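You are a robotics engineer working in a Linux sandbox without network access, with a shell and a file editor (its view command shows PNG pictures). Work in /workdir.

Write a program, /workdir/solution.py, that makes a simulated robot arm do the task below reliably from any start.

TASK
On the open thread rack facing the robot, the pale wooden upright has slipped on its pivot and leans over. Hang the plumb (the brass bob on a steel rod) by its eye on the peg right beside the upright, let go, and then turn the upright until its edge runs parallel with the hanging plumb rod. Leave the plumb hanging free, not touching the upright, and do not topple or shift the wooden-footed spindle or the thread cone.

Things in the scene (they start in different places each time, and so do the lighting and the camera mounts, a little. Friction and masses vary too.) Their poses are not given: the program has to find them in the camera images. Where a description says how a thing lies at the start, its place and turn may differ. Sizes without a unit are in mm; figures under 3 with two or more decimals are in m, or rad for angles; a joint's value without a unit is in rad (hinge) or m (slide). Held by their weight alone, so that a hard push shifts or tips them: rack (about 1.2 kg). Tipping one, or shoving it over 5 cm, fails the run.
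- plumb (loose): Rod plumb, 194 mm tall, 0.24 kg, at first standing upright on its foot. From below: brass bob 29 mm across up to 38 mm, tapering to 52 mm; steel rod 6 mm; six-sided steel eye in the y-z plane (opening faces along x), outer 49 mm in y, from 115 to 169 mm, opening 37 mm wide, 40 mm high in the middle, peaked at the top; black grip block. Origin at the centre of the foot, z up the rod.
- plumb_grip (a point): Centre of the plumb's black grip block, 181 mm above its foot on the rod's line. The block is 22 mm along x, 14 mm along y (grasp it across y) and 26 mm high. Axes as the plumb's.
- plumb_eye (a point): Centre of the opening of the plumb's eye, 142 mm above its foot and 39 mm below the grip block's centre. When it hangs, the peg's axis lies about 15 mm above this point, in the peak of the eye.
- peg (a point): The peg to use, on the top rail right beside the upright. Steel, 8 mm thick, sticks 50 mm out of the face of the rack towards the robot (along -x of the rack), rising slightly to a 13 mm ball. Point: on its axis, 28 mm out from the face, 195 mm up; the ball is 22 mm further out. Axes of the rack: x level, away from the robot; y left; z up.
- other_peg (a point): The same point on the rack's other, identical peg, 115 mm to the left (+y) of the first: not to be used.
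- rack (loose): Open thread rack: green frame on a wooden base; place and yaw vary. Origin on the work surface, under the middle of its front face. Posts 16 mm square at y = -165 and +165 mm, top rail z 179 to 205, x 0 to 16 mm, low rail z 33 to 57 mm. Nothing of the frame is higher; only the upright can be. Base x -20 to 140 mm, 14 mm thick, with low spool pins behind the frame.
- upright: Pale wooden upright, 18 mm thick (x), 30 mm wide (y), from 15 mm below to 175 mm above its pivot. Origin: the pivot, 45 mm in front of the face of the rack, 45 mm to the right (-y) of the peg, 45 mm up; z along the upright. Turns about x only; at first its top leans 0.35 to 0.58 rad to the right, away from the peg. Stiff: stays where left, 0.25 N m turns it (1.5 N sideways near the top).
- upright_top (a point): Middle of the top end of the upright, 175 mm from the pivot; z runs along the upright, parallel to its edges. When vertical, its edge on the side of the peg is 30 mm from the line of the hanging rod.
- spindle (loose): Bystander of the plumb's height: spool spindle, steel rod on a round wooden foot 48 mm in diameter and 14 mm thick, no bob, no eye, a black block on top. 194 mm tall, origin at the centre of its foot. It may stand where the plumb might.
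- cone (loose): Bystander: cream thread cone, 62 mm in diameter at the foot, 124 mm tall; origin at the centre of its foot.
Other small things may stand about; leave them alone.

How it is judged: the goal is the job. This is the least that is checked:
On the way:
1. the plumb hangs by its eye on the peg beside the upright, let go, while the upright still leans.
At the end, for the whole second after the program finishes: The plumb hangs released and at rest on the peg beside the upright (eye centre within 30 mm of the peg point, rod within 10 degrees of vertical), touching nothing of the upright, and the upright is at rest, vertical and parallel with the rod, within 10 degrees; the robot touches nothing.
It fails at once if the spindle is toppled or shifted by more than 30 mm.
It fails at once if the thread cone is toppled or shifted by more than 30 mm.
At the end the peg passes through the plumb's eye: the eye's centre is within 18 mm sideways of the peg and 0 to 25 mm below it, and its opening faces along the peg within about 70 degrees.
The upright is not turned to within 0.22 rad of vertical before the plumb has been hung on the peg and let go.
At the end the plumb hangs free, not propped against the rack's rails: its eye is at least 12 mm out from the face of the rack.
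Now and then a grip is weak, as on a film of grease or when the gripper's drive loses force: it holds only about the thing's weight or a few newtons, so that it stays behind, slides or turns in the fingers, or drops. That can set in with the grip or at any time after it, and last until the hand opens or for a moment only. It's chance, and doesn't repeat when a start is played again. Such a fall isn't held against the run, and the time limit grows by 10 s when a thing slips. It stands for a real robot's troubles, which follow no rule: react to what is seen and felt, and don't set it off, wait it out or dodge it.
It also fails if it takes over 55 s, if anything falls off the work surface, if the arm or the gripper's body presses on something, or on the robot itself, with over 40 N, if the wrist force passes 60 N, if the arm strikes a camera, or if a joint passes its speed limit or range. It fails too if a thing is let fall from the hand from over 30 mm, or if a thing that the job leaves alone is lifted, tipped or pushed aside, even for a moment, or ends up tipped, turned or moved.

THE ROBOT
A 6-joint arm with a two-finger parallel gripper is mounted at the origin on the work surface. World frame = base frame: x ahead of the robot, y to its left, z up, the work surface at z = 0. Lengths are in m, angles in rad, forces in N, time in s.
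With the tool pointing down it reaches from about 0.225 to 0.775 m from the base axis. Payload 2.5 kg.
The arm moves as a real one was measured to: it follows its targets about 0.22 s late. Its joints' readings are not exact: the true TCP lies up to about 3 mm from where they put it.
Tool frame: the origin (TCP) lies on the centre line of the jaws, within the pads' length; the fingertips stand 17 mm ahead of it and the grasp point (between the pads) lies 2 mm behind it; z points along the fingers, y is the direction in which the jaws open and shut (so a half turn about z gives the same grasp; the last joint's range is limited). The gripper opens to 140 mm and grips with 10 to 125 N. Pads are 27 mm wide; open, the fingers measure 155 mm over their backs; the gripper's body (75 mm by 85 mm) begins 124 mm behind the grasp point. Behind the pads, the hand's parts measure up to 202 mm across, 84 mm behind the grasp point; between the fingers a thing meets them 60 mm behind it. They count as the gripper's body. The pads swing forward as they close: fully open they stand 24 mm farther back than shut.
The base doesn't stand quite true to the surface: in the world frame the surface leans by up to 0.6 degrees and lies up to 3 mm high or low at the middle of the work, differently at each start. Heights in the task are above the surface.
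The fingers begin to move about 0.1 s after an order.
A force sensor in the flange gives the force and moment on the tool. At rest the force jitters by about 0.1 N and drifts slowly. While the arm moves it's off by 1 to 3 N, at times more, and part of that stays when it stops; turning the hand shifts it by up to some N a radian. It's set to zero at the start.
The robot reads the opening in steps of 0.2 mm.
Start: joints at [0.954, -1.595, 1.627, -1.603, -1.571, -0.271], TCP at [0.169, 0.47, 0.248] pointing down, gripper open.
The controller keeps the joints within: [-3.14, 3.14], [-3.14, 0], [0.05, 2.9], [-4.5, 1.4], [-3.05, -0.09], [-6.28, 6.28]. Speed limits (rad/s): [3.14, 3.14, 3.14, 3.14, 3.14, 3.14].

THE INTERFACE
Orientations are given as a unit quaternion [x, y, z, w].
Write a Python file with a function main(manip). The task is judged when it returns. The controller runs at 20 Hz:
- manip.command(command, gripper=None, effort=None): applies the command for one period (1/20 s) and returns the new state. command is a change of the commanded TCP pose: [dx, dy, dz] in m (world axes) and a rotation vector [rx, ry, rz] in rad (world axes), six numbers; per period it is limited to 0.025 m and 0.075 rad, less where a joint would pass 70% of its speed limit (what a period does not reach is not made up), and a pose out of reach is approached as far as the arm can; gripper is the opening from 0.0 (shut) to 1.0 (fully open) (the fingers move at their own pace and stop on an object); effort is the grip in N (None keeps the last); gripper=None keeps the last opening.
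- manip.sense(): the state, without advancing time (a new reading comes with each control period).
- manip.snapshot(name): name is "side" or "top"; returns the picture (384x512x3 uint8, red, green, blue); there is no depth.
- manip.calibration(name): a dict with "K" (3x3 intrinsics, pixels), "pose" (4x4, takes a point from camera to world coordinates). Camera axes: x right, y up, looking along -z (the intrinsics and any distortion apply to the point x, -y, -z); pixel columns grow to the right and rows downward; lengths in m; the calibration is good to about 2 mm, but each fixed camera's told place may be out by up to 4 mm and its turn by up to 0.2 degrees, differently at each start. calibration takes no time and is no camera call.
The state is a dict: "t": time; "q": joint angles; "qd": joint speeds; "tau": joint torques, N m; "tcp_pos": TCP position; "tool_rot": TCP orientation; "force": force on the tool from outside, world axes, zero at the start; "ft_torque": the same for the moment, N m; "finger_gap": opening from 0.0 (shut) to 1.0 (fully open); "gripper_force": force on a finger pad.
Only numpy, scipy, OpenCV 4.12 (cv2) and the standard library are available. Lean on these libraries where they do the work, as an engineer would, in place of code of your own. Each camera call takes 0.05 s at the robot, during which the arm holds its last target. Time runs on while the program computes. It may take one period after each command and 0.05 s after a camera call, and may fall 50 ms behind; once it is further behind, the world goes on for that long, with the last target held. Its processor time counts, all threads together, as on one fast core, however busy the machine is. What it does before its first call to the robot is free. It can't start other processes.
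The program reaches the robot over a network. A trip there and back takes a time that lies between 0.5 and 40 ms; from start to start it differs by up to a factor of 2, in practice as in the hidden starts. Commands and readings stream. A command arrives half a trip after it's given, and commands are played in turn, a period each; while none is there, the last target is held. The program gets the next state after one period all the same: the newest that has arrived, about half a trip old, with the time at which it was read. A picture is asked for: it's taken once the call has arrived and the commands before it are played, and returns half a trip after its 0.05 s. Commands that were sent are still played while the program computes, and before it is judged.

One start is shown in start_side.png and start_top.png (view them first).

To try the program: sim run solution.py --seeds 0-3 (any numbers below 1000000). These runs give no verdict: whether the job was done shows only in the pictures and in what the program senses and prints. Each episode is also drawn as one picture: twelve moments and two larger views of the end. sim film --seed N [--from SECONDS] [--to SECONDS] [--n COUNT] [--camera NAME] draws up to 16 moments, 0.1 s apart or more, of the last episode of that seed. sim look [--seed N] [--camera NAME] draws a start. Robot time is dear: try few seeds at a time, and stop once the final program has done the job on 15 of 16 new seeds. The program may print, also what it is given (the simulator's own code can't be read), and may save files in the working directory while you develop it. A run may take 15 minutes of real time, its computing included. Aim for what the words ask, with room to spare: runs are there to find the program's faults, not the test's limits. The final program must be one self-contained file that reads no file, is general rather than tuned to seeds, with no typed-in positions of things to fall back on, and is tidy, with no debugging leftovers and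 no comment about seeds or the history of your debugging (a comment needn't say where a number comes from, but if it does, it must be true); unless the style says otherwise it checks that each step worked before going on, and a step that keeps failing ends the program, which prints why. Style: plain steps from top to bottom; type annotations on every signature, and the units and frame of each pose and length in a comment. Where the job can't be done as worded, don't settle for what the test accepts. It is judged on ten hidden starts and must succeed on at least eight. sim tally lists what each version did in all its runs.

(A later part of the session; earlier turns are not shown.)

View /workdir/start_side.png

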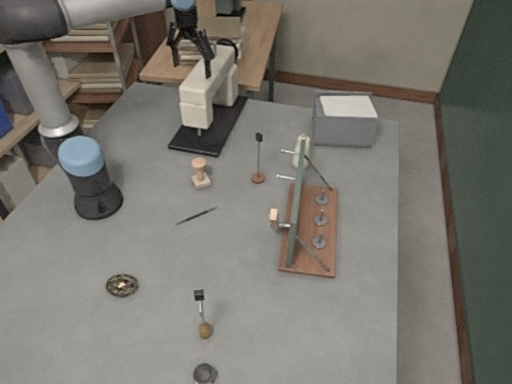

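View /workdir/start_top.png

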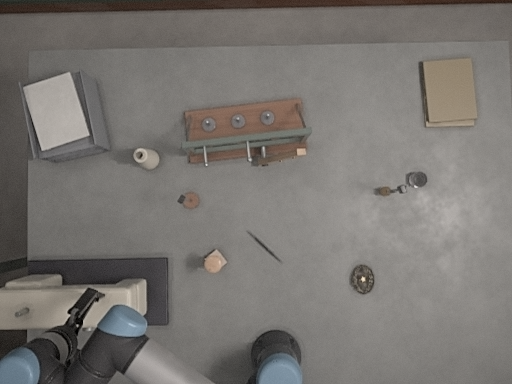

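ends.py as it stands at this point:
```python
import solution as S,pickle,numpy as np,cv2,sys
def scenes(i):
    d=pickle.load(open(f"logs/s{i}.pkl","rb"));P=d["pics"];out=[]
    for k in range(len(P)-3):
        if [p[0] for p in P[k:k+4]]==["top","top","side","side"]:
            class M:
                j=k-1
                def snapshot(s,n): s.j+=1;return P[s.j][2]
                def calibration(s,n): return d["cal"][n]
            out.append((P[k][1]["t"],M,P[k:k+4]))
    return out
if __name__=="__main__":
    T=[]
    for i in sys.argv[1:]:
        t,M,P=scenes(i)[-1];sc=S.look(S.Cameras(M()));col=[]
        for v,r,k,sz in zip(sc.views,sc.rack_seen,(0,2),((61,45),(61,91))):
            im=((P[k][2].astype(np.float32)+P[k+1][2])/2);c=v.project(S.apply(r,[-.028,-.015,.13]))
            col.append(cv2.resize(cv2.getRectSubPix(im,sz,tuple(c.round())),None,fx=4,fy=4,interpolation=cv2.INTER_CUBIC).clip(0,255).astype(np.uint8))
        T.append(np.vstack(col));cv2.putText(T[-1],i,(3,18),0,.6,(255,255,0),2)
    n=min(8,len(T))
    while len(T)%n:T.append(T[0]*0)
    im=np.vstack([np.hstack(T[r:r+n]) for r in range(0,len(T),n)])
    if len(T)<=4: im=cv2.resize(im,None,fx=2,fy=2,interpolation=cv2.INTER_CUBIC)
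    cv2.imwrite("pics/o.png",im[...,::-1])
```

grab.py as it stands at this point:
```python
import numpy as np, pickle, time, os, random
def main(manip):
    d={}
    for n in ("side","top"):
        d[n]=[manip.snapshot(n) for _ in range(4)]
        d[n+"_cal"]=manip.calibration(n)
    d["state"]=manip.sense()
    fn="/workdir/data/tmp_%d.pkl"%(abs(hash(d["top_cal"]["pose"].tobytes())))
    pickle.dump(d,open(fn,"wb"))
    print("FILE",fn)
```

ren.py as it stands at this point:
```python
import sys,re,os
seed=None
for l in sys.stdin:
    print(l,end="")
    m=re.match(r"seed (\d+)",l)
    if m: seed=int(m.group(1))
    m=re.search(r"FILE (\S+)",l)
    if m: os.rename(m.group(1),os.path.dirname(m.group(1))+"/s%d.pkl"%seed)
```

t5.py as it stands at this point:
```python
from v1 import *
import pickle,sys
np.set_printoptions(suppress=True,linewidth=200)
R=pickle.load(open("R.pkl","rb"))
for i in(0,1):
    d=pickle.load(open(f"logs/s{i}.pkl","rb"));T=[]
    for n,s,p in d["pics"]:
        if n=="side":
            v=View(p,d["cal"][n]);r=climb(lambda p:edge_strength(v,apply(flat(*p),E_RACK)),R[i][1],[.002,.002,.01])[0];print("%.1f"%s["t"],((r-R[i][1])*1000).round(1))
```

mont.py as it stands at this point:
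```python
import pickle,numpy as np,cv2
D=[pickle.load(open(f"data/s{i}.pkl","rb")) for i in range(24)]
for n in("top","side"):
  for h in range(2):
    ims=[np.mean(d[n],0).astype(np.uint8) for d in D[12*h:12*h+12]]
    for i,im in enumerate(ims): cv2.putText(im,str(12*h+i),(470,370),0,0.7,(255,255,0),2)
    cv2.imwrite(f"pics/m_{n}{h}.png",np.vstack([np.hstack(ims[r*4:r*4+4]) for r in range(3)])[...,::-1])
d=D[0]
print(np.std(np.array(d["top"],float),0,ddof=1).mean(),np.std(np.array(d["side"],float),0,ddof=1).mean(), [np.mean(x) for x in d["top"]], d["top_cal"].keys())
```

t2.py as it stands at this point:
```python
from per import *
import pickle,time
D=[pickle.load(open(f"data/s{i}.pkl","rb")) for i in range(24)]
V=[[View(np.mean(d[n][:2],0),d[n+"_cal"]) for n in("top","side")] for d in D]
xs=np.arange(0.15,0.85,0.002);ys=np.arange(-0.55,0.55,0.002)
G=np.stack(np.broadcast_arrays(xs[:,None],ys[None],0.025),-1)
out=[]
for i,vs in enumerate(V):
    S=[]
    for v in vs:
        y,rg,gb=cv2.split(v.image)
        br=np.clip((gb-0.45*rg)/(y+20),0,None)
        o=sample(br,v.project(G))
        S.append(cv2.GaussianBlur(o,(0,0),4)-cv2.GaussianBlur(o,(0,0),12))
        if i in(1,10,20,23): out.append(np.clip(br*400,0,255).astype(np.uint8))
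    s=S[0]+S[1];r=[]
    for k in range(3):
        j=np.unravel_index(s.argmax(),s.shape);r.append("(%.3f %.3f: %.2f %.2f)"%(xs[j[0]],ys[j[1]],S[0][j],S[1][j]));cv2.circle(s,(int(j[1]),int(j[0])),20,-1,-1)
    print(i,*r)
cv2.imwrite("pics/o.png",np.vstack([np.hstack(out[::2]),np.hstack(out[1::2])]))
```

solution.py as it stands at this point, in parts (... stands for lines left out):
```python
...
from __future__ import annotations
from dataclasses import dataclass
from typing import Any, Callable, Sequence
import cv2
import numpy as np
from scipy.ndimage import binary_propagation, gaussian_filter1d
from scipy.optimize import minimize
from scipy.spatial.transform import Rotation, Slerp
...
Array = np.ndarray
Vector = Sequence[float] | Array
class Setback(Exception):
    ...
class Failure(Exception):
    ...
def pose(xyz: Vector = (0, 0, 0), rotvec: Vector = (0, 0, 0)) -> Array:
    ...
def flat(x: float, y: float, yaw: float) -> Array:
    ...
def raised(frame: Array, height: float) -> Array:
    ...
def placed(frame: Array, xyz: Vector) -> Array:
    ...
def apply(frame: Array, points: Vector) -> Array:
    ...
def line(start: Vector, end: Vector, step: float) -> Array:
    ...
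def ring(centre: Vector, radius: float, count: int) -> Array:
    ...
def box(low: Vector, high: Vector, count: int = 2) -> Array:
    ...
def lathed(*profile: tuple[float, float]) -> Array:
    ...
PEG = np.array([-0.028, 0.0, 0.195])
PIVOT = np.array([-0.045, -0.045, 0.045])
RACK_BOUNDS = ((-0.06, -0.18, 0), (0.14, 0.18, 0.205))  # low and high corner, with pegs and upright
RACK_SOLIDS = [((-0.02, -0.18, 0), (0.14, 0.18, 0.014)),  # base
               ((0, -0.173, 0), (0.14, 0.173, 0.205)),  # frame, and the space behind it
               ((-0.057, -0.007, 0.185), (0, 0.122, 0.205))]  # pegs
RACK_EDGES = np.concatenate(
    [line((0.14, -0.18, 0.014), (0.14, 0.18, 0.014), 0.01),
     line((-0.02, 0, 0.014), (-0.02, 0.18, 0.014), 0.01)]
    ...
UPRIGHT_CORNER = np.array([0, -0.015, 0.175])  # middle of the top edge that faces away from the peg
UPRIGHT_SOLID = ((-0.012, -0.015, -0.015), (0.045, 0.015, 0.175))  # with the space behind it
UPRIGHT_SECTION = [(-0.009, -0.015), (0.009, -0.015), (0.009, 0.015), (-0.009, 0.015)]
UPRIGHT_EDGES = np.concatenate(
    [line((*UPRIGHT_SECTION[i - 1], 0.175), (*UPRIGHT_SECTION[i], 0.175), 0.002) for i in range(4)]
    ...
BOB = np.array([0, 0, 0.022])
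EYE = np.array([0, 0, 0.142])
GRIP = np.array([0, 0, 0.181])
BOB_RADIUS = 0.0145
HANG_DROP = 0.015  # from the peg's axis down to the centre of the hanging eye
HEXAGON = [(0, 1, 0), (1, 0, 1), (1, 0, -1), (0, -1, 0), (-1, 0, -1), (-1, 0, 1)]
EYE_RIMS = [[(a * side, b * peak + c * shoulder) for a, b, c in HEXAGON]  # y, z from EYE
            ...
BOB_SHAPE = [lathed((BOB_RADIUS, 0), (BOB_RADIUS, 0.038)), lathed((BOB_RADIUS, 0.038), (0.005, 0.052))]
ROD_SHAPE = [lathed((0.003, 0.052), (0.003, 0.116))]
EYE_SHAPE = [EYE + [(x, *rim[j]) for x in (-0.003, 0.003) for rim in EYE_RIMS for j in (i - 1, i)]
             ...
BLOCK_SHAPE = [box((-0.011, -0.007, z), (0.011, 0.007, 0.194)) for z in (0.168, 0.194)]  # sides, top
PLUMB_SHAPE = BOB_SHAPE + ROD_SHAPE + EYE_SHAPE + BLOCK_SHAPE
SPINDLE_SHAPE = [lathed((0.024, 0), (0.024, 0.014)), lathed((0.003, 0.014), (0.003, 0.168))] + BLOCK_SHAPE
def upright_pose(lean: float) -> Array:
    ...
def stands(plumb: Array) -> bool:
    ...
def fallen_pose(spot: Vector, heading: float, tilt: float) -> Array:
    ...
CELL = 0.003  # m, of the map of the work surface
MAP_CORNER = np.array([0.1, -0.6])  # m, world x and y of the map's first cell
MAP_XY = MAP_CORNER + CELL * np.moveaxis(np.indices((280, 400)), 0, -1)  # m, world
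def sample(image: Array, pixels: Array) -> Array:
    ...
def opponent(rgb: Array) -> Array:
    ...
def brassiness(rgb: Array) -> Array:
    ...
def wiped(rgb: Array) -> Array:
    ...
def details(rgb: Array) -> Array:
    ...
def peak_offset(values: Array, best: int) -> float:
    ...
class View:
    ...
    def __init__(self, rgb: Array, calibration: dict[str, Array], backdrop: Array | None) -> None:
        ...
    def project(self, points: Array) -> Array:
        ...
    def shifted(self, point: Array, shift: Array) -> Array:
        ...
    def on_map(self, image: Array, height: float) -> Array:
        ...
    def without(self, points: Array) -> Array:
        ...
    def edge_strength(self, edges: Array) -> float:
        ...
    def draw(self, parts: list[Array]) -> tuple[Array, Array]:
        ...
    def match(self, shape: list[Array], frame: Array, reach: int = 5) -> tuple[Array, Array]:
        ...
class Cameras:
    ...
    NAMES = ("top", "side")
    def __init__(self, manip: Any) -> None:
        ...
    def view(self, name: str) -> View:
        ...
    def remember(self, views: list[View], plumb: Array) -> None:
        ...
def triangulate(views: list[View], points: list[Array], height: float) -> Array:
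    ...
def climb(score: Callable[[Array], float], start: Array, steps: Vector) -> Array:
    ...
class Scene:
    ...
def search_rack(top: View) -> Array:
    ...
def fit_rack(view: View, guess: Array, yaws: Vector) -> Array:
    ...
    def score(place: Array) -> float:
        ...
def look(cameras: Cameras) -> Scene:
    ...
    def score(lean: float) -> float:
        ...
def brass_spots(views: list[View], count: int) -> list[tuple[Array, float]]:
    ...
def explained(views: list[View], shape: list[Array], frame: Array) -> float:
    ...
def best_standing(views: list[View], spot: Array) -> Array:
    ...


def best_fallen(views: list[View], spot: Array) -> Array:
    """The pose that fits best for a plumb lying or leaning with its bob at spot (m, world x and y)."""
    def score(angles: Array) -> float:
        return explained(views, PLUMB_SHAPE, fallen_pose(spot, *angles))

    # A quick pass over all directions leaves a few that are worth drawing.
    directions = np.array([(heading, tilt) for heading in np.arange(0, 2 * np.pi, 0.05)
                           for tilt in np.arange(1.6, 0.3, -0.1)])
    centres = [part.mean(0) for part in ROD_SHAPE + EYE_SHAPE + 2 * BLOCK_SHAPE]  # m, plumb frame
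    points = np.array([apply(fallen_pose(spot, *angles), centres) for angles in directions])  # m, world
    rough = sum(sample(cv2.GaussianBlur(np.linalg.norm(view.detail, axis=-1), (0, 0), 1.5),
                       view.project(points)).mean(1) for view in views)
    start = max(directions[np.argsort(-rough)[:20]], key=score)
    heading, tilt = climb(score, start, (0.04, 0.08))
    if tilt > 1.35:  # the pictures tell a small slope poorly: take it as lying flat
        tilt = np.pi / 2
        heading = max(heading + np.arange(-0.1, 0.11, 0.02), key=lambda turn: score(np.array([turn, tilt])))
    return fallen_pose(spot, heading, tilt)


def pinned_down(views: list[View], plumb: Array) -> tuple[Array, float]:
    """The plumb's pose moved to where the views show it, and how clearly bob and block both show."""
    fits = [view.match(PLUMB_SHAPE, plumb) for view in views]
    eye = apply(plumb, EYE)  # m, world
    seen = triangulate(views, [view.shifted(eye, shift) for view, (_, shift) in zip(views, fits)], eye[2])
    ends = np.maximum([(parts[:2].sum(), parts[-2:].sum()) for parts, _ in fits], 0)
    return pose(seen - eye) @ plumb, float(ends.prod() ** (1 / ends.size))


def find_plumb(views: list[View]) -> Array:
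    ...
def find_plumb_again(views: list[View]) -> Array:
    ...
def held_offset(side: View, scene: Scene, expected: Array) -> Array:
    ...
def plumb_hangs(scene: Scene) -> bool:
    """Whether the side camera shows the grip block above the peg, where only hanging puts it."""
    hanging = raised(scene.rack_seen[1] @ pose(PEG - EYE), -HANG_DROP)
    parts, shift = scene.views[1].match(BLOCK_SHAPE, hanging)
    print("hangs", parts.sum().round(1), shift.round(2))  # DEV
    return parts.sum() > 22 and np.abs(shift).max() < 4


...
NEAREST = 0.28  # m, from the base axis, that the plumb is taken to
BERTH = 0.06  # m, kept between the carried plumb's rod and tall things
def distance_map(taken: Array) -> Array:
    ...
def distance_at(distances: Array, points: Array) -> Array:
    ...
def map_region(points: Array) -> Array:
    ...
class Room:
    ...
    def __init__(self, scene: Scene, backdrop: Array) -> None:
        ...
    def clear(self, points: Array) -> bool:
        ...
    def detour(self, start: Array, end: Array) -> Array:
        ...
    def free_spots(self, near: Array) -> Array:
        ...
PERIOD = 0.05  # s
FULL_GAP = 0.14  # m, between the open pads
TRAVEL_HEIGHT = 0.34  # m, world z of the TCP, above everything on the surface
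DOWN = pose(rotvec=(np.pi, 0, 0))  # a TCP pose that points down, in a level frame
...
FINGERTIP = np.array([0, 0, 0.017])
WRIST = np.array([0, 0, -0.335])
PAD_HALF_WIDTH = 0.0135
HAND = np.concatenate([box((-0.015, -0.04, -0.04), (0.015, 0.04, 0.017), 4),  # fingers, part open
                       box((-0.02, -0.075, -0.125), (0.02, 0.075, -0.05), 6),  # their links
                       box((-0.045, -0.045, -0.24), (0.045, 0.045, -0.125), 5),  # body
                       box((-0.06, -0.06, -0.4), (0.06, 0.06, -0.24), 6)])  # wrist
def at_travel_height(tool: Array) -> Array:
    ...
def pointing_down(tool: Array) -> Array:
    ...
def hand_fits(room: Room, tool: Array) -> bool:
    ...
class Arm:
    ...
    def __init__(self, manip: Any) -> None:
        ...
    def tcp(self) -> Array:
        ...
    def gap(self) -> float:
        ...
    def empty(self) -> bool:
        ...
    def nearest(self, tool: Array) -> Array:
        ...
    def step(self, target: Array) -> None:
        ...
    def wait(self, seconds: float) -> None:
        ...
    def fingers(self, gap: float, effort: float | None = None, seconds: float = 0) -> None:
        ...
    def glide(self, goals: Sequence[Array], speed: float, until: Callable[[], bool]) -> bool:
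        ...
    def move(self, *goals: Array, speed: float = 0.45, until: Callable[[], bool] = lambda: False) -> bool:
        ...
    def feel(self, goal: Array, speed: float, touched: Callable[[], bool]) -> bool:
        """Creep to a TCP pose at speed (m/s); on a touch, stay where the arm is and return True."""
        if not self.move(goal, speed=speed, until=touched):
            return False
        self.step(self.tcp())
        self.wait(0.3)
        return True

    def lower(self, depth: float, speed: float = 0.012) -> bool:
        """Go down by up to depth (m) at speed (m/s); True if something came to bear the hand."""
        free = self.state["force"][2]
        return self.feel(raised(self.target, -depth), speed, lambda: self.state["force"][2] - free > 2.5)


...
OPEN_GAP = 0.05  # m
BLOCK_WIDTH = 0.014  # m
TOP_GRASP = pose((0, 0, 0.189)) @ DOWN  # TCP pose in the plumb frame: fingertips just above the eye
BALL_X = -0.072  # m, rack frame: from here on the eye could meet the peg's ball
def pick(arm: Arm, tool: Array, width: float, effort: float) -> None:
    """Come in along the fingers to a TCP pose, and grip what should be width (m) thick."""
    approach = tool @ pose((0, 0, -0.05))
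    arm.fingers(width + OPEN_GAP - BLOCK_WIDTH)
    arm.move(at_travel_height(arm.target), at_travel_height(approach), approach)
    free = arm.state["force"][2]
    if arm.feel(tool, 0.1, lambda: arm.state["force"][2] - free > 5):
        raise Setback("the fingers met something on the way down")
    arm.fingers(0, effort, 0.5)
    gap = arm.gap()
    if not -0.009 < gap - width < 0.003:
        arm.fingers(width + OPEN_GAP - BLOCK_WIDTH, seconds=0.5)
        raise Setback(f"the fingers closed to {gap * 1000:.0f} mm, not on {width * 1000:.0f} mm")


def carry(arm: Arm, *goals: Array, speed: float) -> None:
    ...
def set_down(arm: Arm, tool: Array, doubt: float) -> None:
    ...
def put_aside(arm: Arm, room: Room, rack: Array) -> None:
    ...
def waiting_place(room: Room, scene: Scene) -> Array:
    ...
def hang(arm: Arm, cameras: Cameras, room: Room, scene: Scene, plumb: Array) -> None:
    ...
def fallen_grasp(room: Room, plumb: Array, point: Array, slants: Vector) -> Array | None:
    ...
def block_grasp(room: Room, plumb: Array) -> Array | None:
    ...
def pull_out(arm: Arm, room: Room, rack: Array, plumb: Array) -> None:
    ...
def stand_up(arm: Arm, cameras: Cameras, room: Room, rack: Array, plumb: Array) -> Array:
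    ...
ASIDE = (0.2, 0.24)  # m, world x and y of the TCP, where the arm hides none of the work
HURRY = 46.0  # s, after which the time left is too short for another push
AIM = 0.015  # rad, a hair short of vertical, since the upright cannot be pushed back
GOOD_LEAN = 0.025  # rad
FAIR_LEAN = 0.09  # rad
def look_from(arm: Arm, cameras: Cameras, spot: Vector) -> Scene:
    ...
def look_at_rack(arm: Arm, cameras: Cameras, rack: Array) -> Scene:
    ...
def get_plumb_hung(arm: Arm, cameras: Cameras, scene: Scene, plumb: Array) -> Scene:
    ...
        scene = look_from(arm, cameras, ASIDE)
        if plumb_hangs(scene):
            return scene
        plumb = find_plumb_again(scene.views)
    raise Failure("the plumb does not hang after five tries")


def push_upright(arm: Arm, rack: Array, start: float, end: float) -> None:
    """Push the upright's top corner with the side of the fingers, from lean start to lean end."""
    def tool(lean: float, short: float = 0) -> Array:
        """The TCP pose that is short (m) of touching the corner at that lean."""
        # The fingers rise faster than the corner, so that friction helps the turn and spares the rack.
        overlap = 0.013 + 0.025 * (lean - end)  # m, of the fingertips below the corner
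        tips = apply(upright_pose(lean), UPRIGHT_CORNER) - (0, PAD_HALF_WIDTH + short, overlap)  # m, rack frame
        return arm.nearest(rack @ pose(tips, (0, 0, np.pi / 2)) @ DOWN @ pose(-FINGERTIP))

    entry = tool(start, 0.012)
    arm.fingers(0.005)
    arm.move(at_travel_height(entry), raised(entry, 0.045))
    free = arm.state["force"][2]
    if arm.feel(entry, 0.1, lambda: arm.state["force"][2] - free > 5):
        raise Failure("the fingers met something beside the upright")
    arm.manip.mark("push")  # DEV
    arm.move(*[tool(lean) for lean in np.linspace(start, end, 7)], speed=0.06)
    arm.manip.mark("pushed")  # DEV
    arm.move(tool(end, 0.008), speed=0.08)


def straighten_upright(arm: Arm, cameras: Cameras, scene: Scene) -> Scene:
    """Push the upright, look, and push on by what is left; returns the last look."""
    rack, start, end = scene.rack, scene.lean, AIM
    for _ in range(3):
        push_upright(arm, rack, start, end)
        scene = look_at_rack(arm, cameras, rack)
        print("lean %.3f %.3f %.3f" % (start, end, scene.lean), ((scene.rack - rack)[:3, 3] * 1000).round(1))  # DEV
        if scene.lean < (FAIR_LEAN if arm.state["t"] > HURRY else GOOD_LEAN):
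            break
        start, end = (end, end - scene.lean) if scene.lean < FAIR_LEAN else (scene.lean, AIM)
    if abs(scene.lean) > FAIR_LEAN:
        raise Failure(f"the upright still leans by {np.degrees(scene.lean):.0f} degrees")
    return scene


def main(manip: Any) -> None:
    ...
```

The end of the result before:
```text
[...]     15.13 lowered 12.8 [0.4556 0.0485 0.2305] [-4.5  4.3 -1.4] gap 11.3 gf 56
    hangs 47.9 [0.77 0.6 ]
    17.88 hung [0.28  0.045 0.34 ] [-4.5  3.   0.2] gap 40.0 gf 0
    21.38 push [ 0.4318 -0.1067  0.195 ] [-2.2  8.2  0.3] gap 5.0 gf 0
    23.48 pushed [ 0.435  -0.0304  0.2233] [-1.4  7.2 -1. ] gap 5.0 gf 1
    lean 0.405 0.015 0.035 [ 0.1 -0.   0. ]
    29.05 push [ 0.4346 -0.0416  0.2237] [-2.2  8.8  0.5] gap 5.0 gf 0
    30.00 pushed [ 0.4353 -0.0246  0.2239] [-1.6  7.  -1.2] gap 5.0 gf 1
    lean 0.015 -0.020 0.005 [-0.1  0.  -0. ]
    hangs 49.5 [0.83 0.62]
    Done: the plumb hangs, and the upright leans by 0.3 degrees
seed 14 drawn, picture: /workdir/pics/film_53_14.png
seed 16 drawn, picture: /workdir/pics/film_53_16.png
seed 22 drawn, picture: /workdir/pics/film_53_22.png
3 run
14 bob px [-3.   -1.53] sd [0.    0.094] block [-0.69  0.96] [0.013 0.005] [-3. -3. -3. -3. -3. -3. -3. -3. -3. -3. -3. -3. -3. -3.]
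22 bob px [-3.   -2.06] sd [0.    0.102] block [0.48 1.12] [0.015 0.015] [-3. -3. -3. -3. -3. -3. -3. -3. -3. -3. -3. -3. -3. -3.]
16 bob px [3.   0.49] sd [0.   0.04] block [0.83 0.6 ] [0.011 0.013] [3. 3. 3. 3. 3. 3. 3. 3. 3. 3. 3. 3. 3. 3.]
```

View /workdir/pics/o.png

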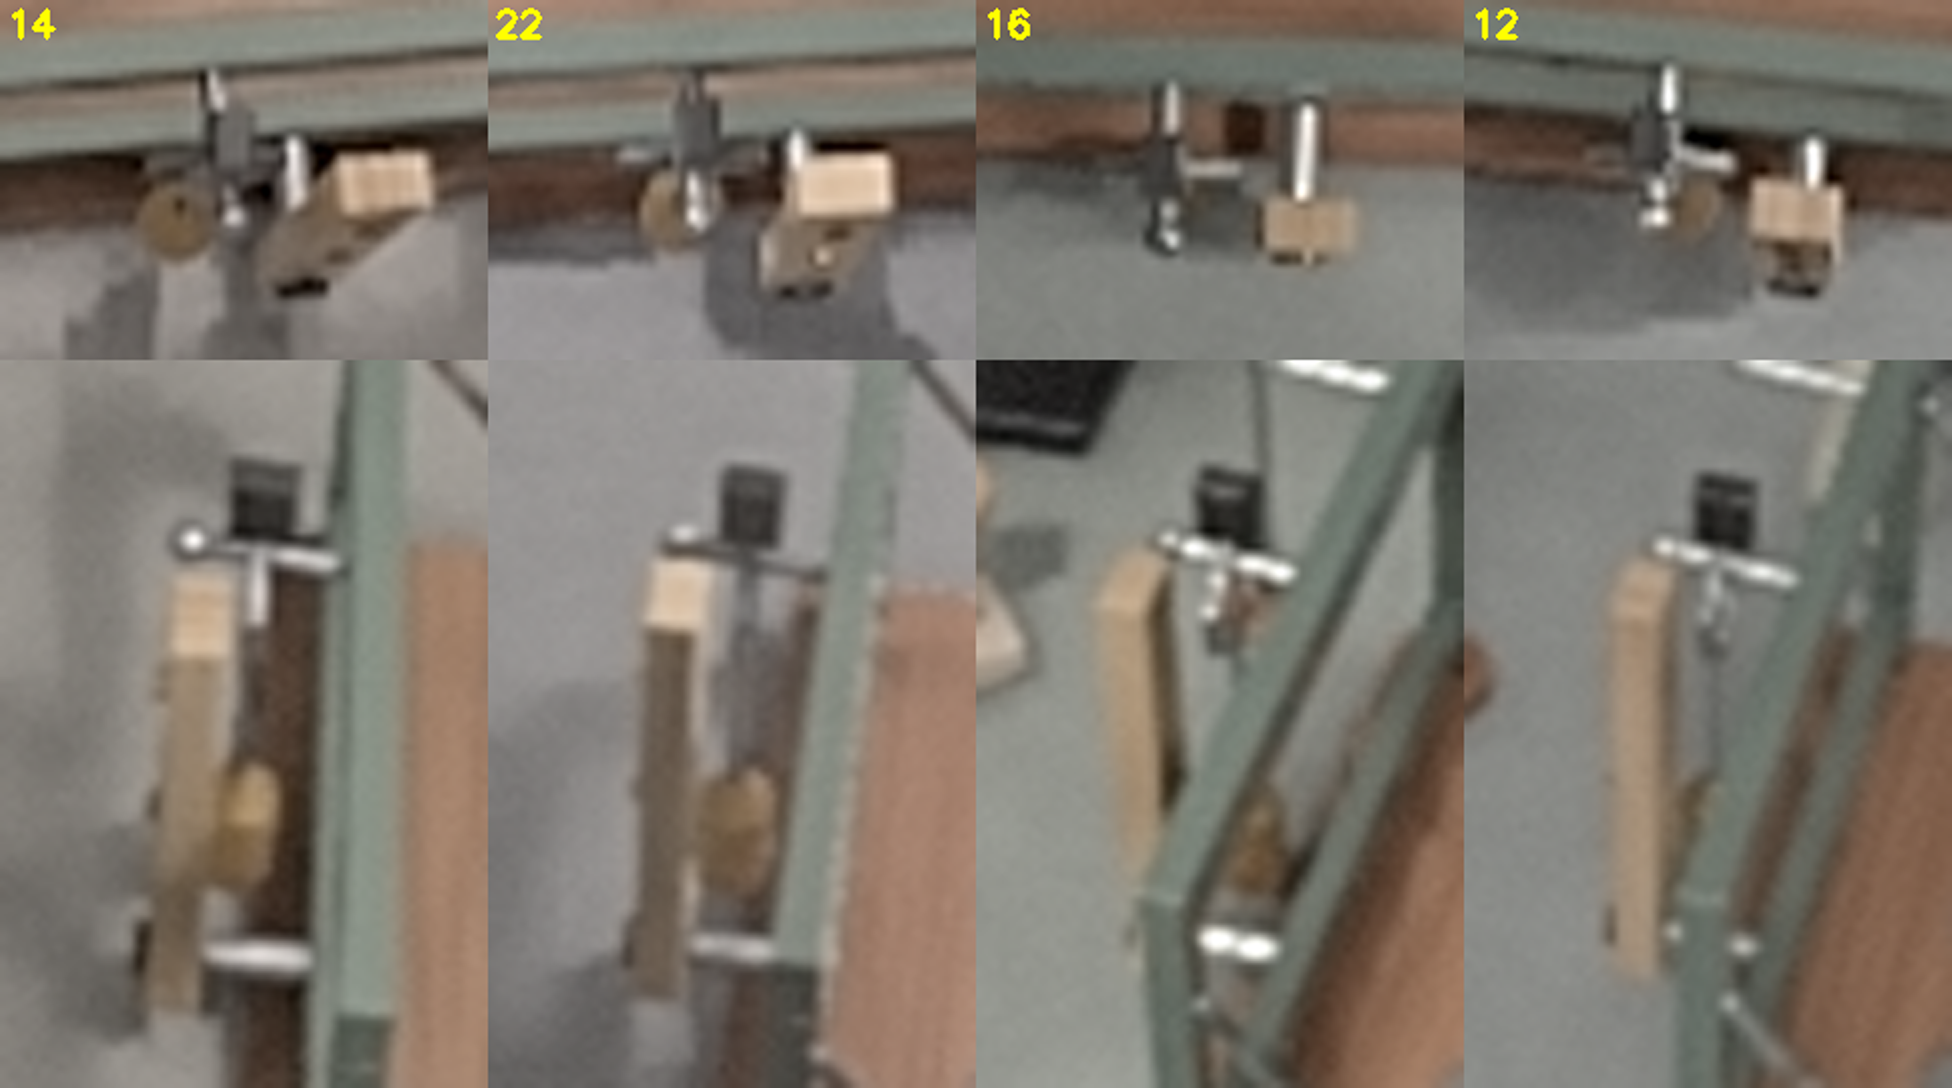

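```bash
cd /workdir; python3 - <<'E'
s=open("solution.py").read()
def rep(a,b,n=1):
    global s
    assert s.count(a)==n,(a,s.count(a))
    s=s.replace(a,b)
def between(a,b,new):
    global s
    i=s.index(a);j=s.index(b,i);s=s[:i]+new+s[j:]
between("    # A quick pass","def pinned_down",'''    # A quick pass over all directions leaves a few worth drawing. One camera alone cannot tell a slope.
    tilts = np.arange(np.pi / 2, 0.3, -0.1) if len(views) > 1 else [np.pi / 2]
    directions = np.array([(heading, tilt) for heading in np.arange(0, 2 * np.pi, 0.05) for tilt in tilts])
    centres = [part.mean(0) for part in ROD_SHAPE + EYE_SHAPE + 2 * BLOCK_SHAPE]  # m, plumb frame
    points = np.array([apply(fallen_pose(spot, *angles), centres) for angles in directions])  # m, world
    rough = sum(sample(cv2.GaussianBlur(np.linalg.norm(view.detail, axis=-1), (0, 0), 1.5),
                       view.project(points)).mean(1) for view in views)
    heading, tilt = max(directions[np.argsort(-rough)[:20]], key=score)
    if tilt < 1.35:
        return fallen_pose(spot, *climb(score, np.array([heading, tilt]), (0.04, 0.08)))
    lying = [(heading + turn, np.pi / 2) for turn in np.arange(-0.16, 0.17, 0.02)]
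    return fallen_pose(spot, *max(lying, key=score))


''')
rep("    def score(angles: Array)","    def score(angles: Vector)")
rep("match(BLOCK_SHAPE, hanging)","match(BLOCK_SHAPE, hanging, 7)")
rep("parts.sum() > 22 and np.abs(shift).max() < 4","bool(parts.sum() > 22 and np.all(np.abs(shift) < (5.5, 4)))")
rep('''start: float, end: float) -> None:
    """Push the upright's top corner with the side of the fingers, from lean start to lean end."""''','''start: float, end: float) -> bool:
    """Push the upright's top corner with the side of the fingers from lean start to lean end, if they get there."""''')
rep('''        raise Failure("the fingers met something beside the upright")
''','''        print(f"{arm.state['t']:.1f} s: the fingers met something beside the upright")
        return False
''')
rep('''    arm.move(tool(end, 0.008), speed=0.08)
''','''    arm.move(tool(end, 0.008), speed=0.08)
    return True
''')
rep("        push_upright(arm, rack, start, end)","        pushed = push_upright(arm, rack, start, end)")
rep('''        start, end = (end, end - scene.lean) if scene.lean < FAIR_LEAN else (scene.lean, AIM)
''','''        if scene.lean > FAIR_LEAN:
            rack, start, end = scene.rack, scene.lean, AIM
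        elif pushed:
            start, end = end, end - scene.lean
''')
rep('''    free = arm.state["force"][2]
    if arm.feel(tool, 0.1, lambda: arm.state["force"][2] - free > 5):''','''    if arm.descend(tool):''')
rep('''    free = arm.state["force"][2]
    if arm.feel(entry, 0.1, lambda: arm.state["force"][2] - free > 5):''','''    if arm.descend(entry):''')
between("    def lower(self","\n\n# ------",'''    def descend(self, goal: Array, speed: float = 0.1, force: float = 5) -> bool:
        """Go down to a TCP pose at speed (m/s); True if something bore up with that force first."""
        free = self.state["force"][2]
        return self.feel(goal, speed, lambda: self.state["force"][2] - free > force)

    def lower(self, depth: float) -> bool:
        """Creep down by up to depth (m); True if something took the plumb's weight."""
        return self.descend(raised(self.target, -depth), 0.012, 2.5)
''')
open("solution.py","w").write(s)
E
cat > t12.py <<'E'
from ends import *
for i in (14,22,16):
    d=pickle.load(open(f"logs/s{i}.pkl","rb"));SC=scenes(i);sc=S.look(S.Cameras(SC[-1][1]()))
    u=sc.views[1].project(S.apply(sc.rack_seen[1],[-.028,0,.065])).round().astype(int)
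    A=np.array([p for n,st,p in d["pics"][-14:]],float).mean(-1);sd=A.std(0);print(i,"temporal sd at bob",sd[u[1]-12:u[1]+8,u[0]-7:u[0]+8].mean().round(2),sd[u[1]-12:u[1]+8,u[0]-7:u[0]+8].max().round(2),"static patch",sd[u[1]-12:u[1]+8,u[0]+20:u[0]+35].mean().round(2),sd[u[1]-12:u[1]+8,u[0]+20:u[0]+35].max().round(2))
for i in (5,6,7,9,10,12,14,16,22):
    d=pickle.load(open(f"logs/s{i}.pkl","rb"));L=d["log"];t=np.array([s["t"] for s in L]);F=np.array([s["force"] for s in L]);T=np.array([s["ft_torque"] for s in L]);o=[]
    for tm,n in d["marks"]:
        if n.startswith("threaded"): k=(t>tm-1.8)&(t<=tm);o.append("thread dT %.2f"%np.linalg.norm(T[k]-T[k][0],axis=1).max());k=(t>=tm)&(t<tm+1.1);o.append("lower dF %.1f"%(F[k,2]-F[k,2][0]).max())
        if n=="push": k=(t>tm-1.15)&(t<=tm);o.append("desc dF %.1f"%(F[k,2]-F[k,2][0]).max())
    print(i,*o)
E
python3 t12.py; sim run grab.py --seeds 24-63 | python3 ren.py | tail -1
cat > t13.py <<'E'
import solution as S,pickle,numpy as np,cv2
class M:
    def __init__(s,d): s.d=d;s.k=0
    def snapshot(s,n): s.k+=1;return s.d[n][s.k%2]
    def calibration(s,n): return s.d[n+"_cal"]
T=[]
for i in range(24,64):
    c=S.Cameras(M(pickle.load(open(f"data/s{i}.pkl","rb"))));sc=S.look(c);vs=sc.views;f=[]
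    for spot,b in S.brass_spots(vs,4):
        p=S.best_standing(vs,spot);ok=S.explained(vs,S.PLUMB_SHAPE,p)/S.explained(vs,S.SPINDLE_SHAPE,p);p,cl=S.pinned_down(vs,p);f.append((round(b*cl,1),round(ok,2),p))
    p=max([x for x in f if x[1]>1],key=lambda x:x[0])[2];c.remember(vs,p);room=S.Room(sc,c.backdrops["top"]);w=S.waiting_place(room,sc);st=S.apply(sc.rack,w)[:2];v=room.detour(p[:2,3],st)
    path=np.vstack([np.linspace(p[:2,3],v,30),np.linspace(v,st,30)]);e=S.apply(sc.rack@S.upright_pose(sc.lean),S.UPRIGHT_CORNER)-sc.rack[:3,1]*.0255
    print(i,sc.rack[:2,3].round(2),"dis",((sc.rack_seen[1]-sc.rack_seen[0])[:2,3]*1000).round(),"lean %.2f"%sc.lean,[x[:2] for x in f],"clr %.3f"%S.distance_at(room.to_tall,path).min(),"wait %.2f"%w[0],"entry %.3f"%S.distance_at(room.to_bystander,e[None])[0])
    col=[]
    for v,sz in zip(vs,((41,31),(41,67))):
        u=v.project(S.apply(p,[0,0,.1])).round();im=cv2.resize(cv2.getRectSubPix(v.rgb,sz,tuple(u)),None,fx=4,fy=4,interpolation=cv2.INTER_CUBIC).clip(0,255).astype(np.uint8);sh=v.match(S.PLUMB_SHAPE,p)[1]
        for q in S.apply(p,[[0,.0245,.142],[0,-.0245,.142],[0,0,.194],[0,0,.02]]): cv2.circle(im,tuple(np.rint((v.project(q)+sh-u+np.array(sz)/2)*4).astype(int).tolist()),2,(255,255,0),-1)
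        col.append(im)
    T.append(np.vstack(col))
cv2.imwrite("pics/o.png",np.vstack([np.hstack(T[r*10:r*10+10]) for r in range(4)])[...,::-1])
E
OPENBLAS_NUM_THREADS=1 python3 t13.py
```

View /workdir/pics/o.png

```text
14 temporal sd at bob 2.23 4.61 static patch 1.8 2.89
22 temporal sd at bob 2.19 3.45 static patch 1.74 2.65
16 temporal sd at bob 2.26 4.21 static patch 2.23 4.3
5 thread dT 0.12 lower dF 0.9 desc dF 1.2 desc dF 1.6
6 thread dT 0.08 lower dF 1.3 desc dF 1.5 desc dF 1.0
7 thread dT 0.06 lower dF 0.4 desc dF 0.5 desc dF 1.8
9 thread dT 0.06 lower dF 0.2 desc dF 0.9 desc dF 1.3
10 thread dT 0.08 lower dF 0.3 desc dF 0.8 desc dF 0.9
12 thread dT 0.10 lower dF 0.2 desc dF 0.7
14 thread dT 0.08 lower dF 0.3 desc dF 0.7
16 thread dT 0.10 lower dF 0.5 desc dF 1.0 desc dF 1.1
22 thread dT 0.07 lower dF 0.5 desc dF 0.6 desc dF 0.3
40 run
24 [0.67 0.02] dis [  3. -12.] lean 0.39 [(7.4, 1.32), (0.2, 1.06), (1.1, 1.04), (0.2, 0.91)] clr 0.059 wait -0.12 entry 0.338
25 [0.5  0.01] dis [4. 4.] lean 0.44 [(7.5, 1.24), (0.1, 0.99), (0.4, 0.89), (0.6, 1.1)] clr 0.054 wait -0.14 entry 0.212
26 [ 0.63 -0.1 ] dis [ 8. -4.] lean 0.55 [(4.5, 1.14), (1.2, 1.05), (0.3, 1.4), (0.2, 1.34)] clr 0.058 wait -0.12 entry 0.129
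27 [0.69 0.09] dis [0. 3.] lean 0.45 [(9.0, 1.18), (0.1, 0.93), (3.1, 0.81), (0.7, 0.88)] clr 0.058 wait -0.12 entry 0.376
28 [0.7  0.05] dis [ 4. -2.] lean 0.35 [(7.5, 1.27), (0.1, 0.9), (2.2, 0.8), (0.5, 0.92)] clr 0.060 wait -0.12 entry 0.353
29 [ 0.59 -0.06] dis [-0.  1.] lean 0.56 [(4.3, 1.36), (0.2, 0.97), (2.9, 0.77), (0.6, 1.02)] clr 0.046 wait -0.12 entry 0.278
30 [ 0.51 -0.05] dis [3. 1.] lean 0.54 [(4.0, 1.44), (0.1, 0.98), (0.4, 0.88), (2.5, 0.75)] clr 0.060 wait -0.13 entry 0.030
31 [ 0.68 -0.  ] dis [-11.  -2.] lean 0.54 [(6.6, 1.1), (0.6, 0.93), (0.1, 1.04), (1.4, 1.17)] clr 0.060 wait -0.12 entry 0.309
32 [0.58 0.13] dis [ 0. -3.] lean 0.41 [(6.1, 1.22), (0.3, 0.88), (0.6, 1.03), (2.6, 0.73)] clr 0.059 wait -0.12 entry 0.185
33 [0.66 0.08] dis [ 6. -5.] lean 0.45 [(7.5, 1.38), (0.1, 0.99), (1.5, 0.82), (0.7, 0.99)] clr 0.060 wait -0.12 entry 0.328
34 [0.65 0.05] dis [2. 3.] lean 0.56 [(2.9, 1.3), (0.4, 0.88), (0.1, 0.97), (2.7, 0.76)] clr 0.060 wait -0.12 entry 0.168
35 [ 0.69 -0.07] dis [-2. -8.] lean 0.38 [(3.3, 1.36), (0.1, 0.87), (0.3, 1.04), (2.0, 0.8)] clr 0.060 wait -0.12 entry 0.184
36 [ 0.55 -0.09] dis [-2.  3.] lean 0.51 [(7.5, 1.16), (0.1, 0.99), (0.5, 0.93), (2.0, 0.76)] clr 0.059 wait -0.12 entry 0.245
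37 [0.48 0.1 ] dis [-0. -3.] lean 0.41 [(8.0, 1.44), (0.2, 0.88), (2.3, 0.78), (0.5, 1.08)] clr 0.059 wait -0.12 entry 0.248
38 [ 0.63 -0.06] dis [-3.  1.] lean 0.53 [(3.0, 1.3), (0.0, 0.78), (0.5, 0.87), (3.3, 0.77)] clr 0.059 wait -0.12 entry 0.086
39 [ 0.59 -0.08] dis [ 5. -1.] lean 0.38 [(4.9, 1.31), (0.1, 0.87), (0.4, 0.88), (2.1, 0.8)] clr 0.060 wait -0.12 entry 0.040
40 [0.54 0.05] dis [7. 9.] lean 0.37 [(4.8, 1.37), (0.2, 1.14), (0.5, 1.11), (0.5, 1.51)] clr 0.079 wait -0.14 entry 0.112
41 [ 0.7  -0.04] dis [ 5. -7.] lean 0.38 [(3.9, 1.28), (0.2, 0.95), (0.5, 0.93), (0.1, 1.49)] clr 0.060 wait -0.12 entry 0.222
42 [ 0.49 -0.09] dis [4. 4.] lean 0.50 [(6.7, 1.21), (0.1, 0.84), (0.4, 0.88), (2.4, 0.8)] clr 0.042 wait -0.12 entry 0.193
43 [ 0.5  -0.08] dis [ 5. -2.] lean 0.47 [(8.7, 1.23), (0.2, 1.24), (1.1, 1.05), (0.2, 1.33)] clr 0.060 wait -0.12 entry 0.212
44 [0.52 0.02] dis [-1. -5.] lean 0.39 [(6.6, 1.35), (0.2, 0.93), (0.5, 0.97), (1.6, 0.76)] clr 0.060 wait -0.12 entry 0.254
45 [ 0.51 -0.09] dis [-4.  7.] lean 0.36 [(5.3, 1.28), (0.2, 0.89), (1.0, 1.04), (0.2, 1.72)] clr 0.059 wait -0.12 entry 0.030
46 [ 0.64 -0.15] dis [5. 7.] lean 0.42 [(5.2, 1.18), (2.9, 0.76), (0.5, 1.0), (0.5, 1.28)] clr 0.060 wait -0.12 entry 0.187
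47 [0.65 0.08] dis [ -2. -10.] lean 0.39 [(6.4, 1.32), (0.1, 0.94), (0.6, 1.02), (2.4, 0.77)] clr 0.059 wait -0.12 entry 0.306
48 [ 0.5  -0.05] dis [-3.  4.] lean 0.42 [(4.0, 1.12), (0.3, 0.96), (1.2, 1.08), (3.0, 0.8)] clr 0.055 wait -0.12 entry 0.089
49 [0.62 0.09] dis [2. 1.] lean 0.37 [(4.8, 1.32), (2.8, 0.79), (0.2, 1.06), (0.4, 0.95)] clr 0.060 wait -0.12 entry 0.250
50 [ 0.66 -0.06] dis [ 4. -4.] lean 0.48 [(8.1, 1.23), (0.0, 1.03), (0.2, 1.67), (2.4, 0.82)] clr 0.061 wait -0.12 entry 0.251
51 [ 0.59 -0.05] dis [-3. -4.] lean 0.48 [(3.2, 1.3), (0.2, 0.9), (2.0, 1.25), (0.4, 1.33)] clr 0.060 wait -0.12 entry 0.084
52 [0.53 0.03] dis [5. 4.] lean 0.36 [(11.6, 1.17), (0.1, 1.12), (2.6, 0.77), (0.4, 0.91)] clr 0.058 wait -0.14 entry 0.253
53 [0.66 0.14] dis [3. 1.] lean 0.53 [(5.4, 1.31), (0.3, 0.96), (0.4, 0.87), (3.0, 0.8)] clr 0.046 wait -0.12 entry 0.180
54 [ 0.68 -0.05] dis [2. 1.] lean 0.50 [(3.2, 1.46), (0.1, 1.0), (0.5, 0.99), (0.7, 1.19)] clr 0.059 wait -0.12 entry 0.176
55 [ 0.52 -0.01] dis [6. 0.] lean 0.43 [(3.9, 1.19), (0.3, 1.04), (1.2, 1.03), (0.3, 1.34)] clr 0.073 wait -0.14 entry 0.057
56 [0.66 0.03] dis [-1. -1.] lean 0.51 [(7.7, 1.23), (0.1, 1.02), (1.8, 0.99), (1.9, 0.76)] clr 0.061 wait -0.12 entry 0.347
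57 [0.68 0.06] dis [ 0. -2.] lean 0.46 [(4.8, 1.33), (0.4, 1.0), (1.6, 1.06), (0.2, 1.19)] clr 0.059 wait -0.12 entry 0.224
58 [ 0.57 -0.08] dis [ 3. -4.] lean 0.39 [(3.0, 1.31), (0.2, 0.89), (1.1, 1.22), (0.2, 1.59)] clr 0.069 wait -0.13 entry 0.029
59 [ 0.57 -0.04] dis [1. 6.] lean 0.43 [(4.4, 1.23), (0.3, 0.97), (3.4, 0.79), (0.7, 0.94)] clr 0.051 wait -0.12 entry 0.078
60 [ 0.69 -0.08] dis [-4.  1.] lean 0.37 [(6.6, 1.19), (0.2, 1.01), (0.7, 1.76), (0.4, 0.92)] clr 0.060 wait -0.12 entry 0.245
61 [ 0.63 -0.09] dis [-1. -7.] lean 0.35 [(4.4, 1.21), (0.3, 0.92), (0.6, 0.9), (0.6, 1.97)] clr 0.059 wait -0.12 entry 0.156
62 [ 0.57 -0.05] dis [ 6. -1.] lean 0.49 [(3.3, 1.28), (0.1, 0.85), (0.7, 1.02), (0.5, 1.08)] clr 0.059 wait -0.12 entry 0.058
63 [0.59 0.08] dis [ 4. 11.] lean 0.43 [(4.2, 1.34), (0.2, 0.98), (0.5, 0.98), (2.5, 0.81)] clr 0.061 wait -0.12 entry 0.272
```

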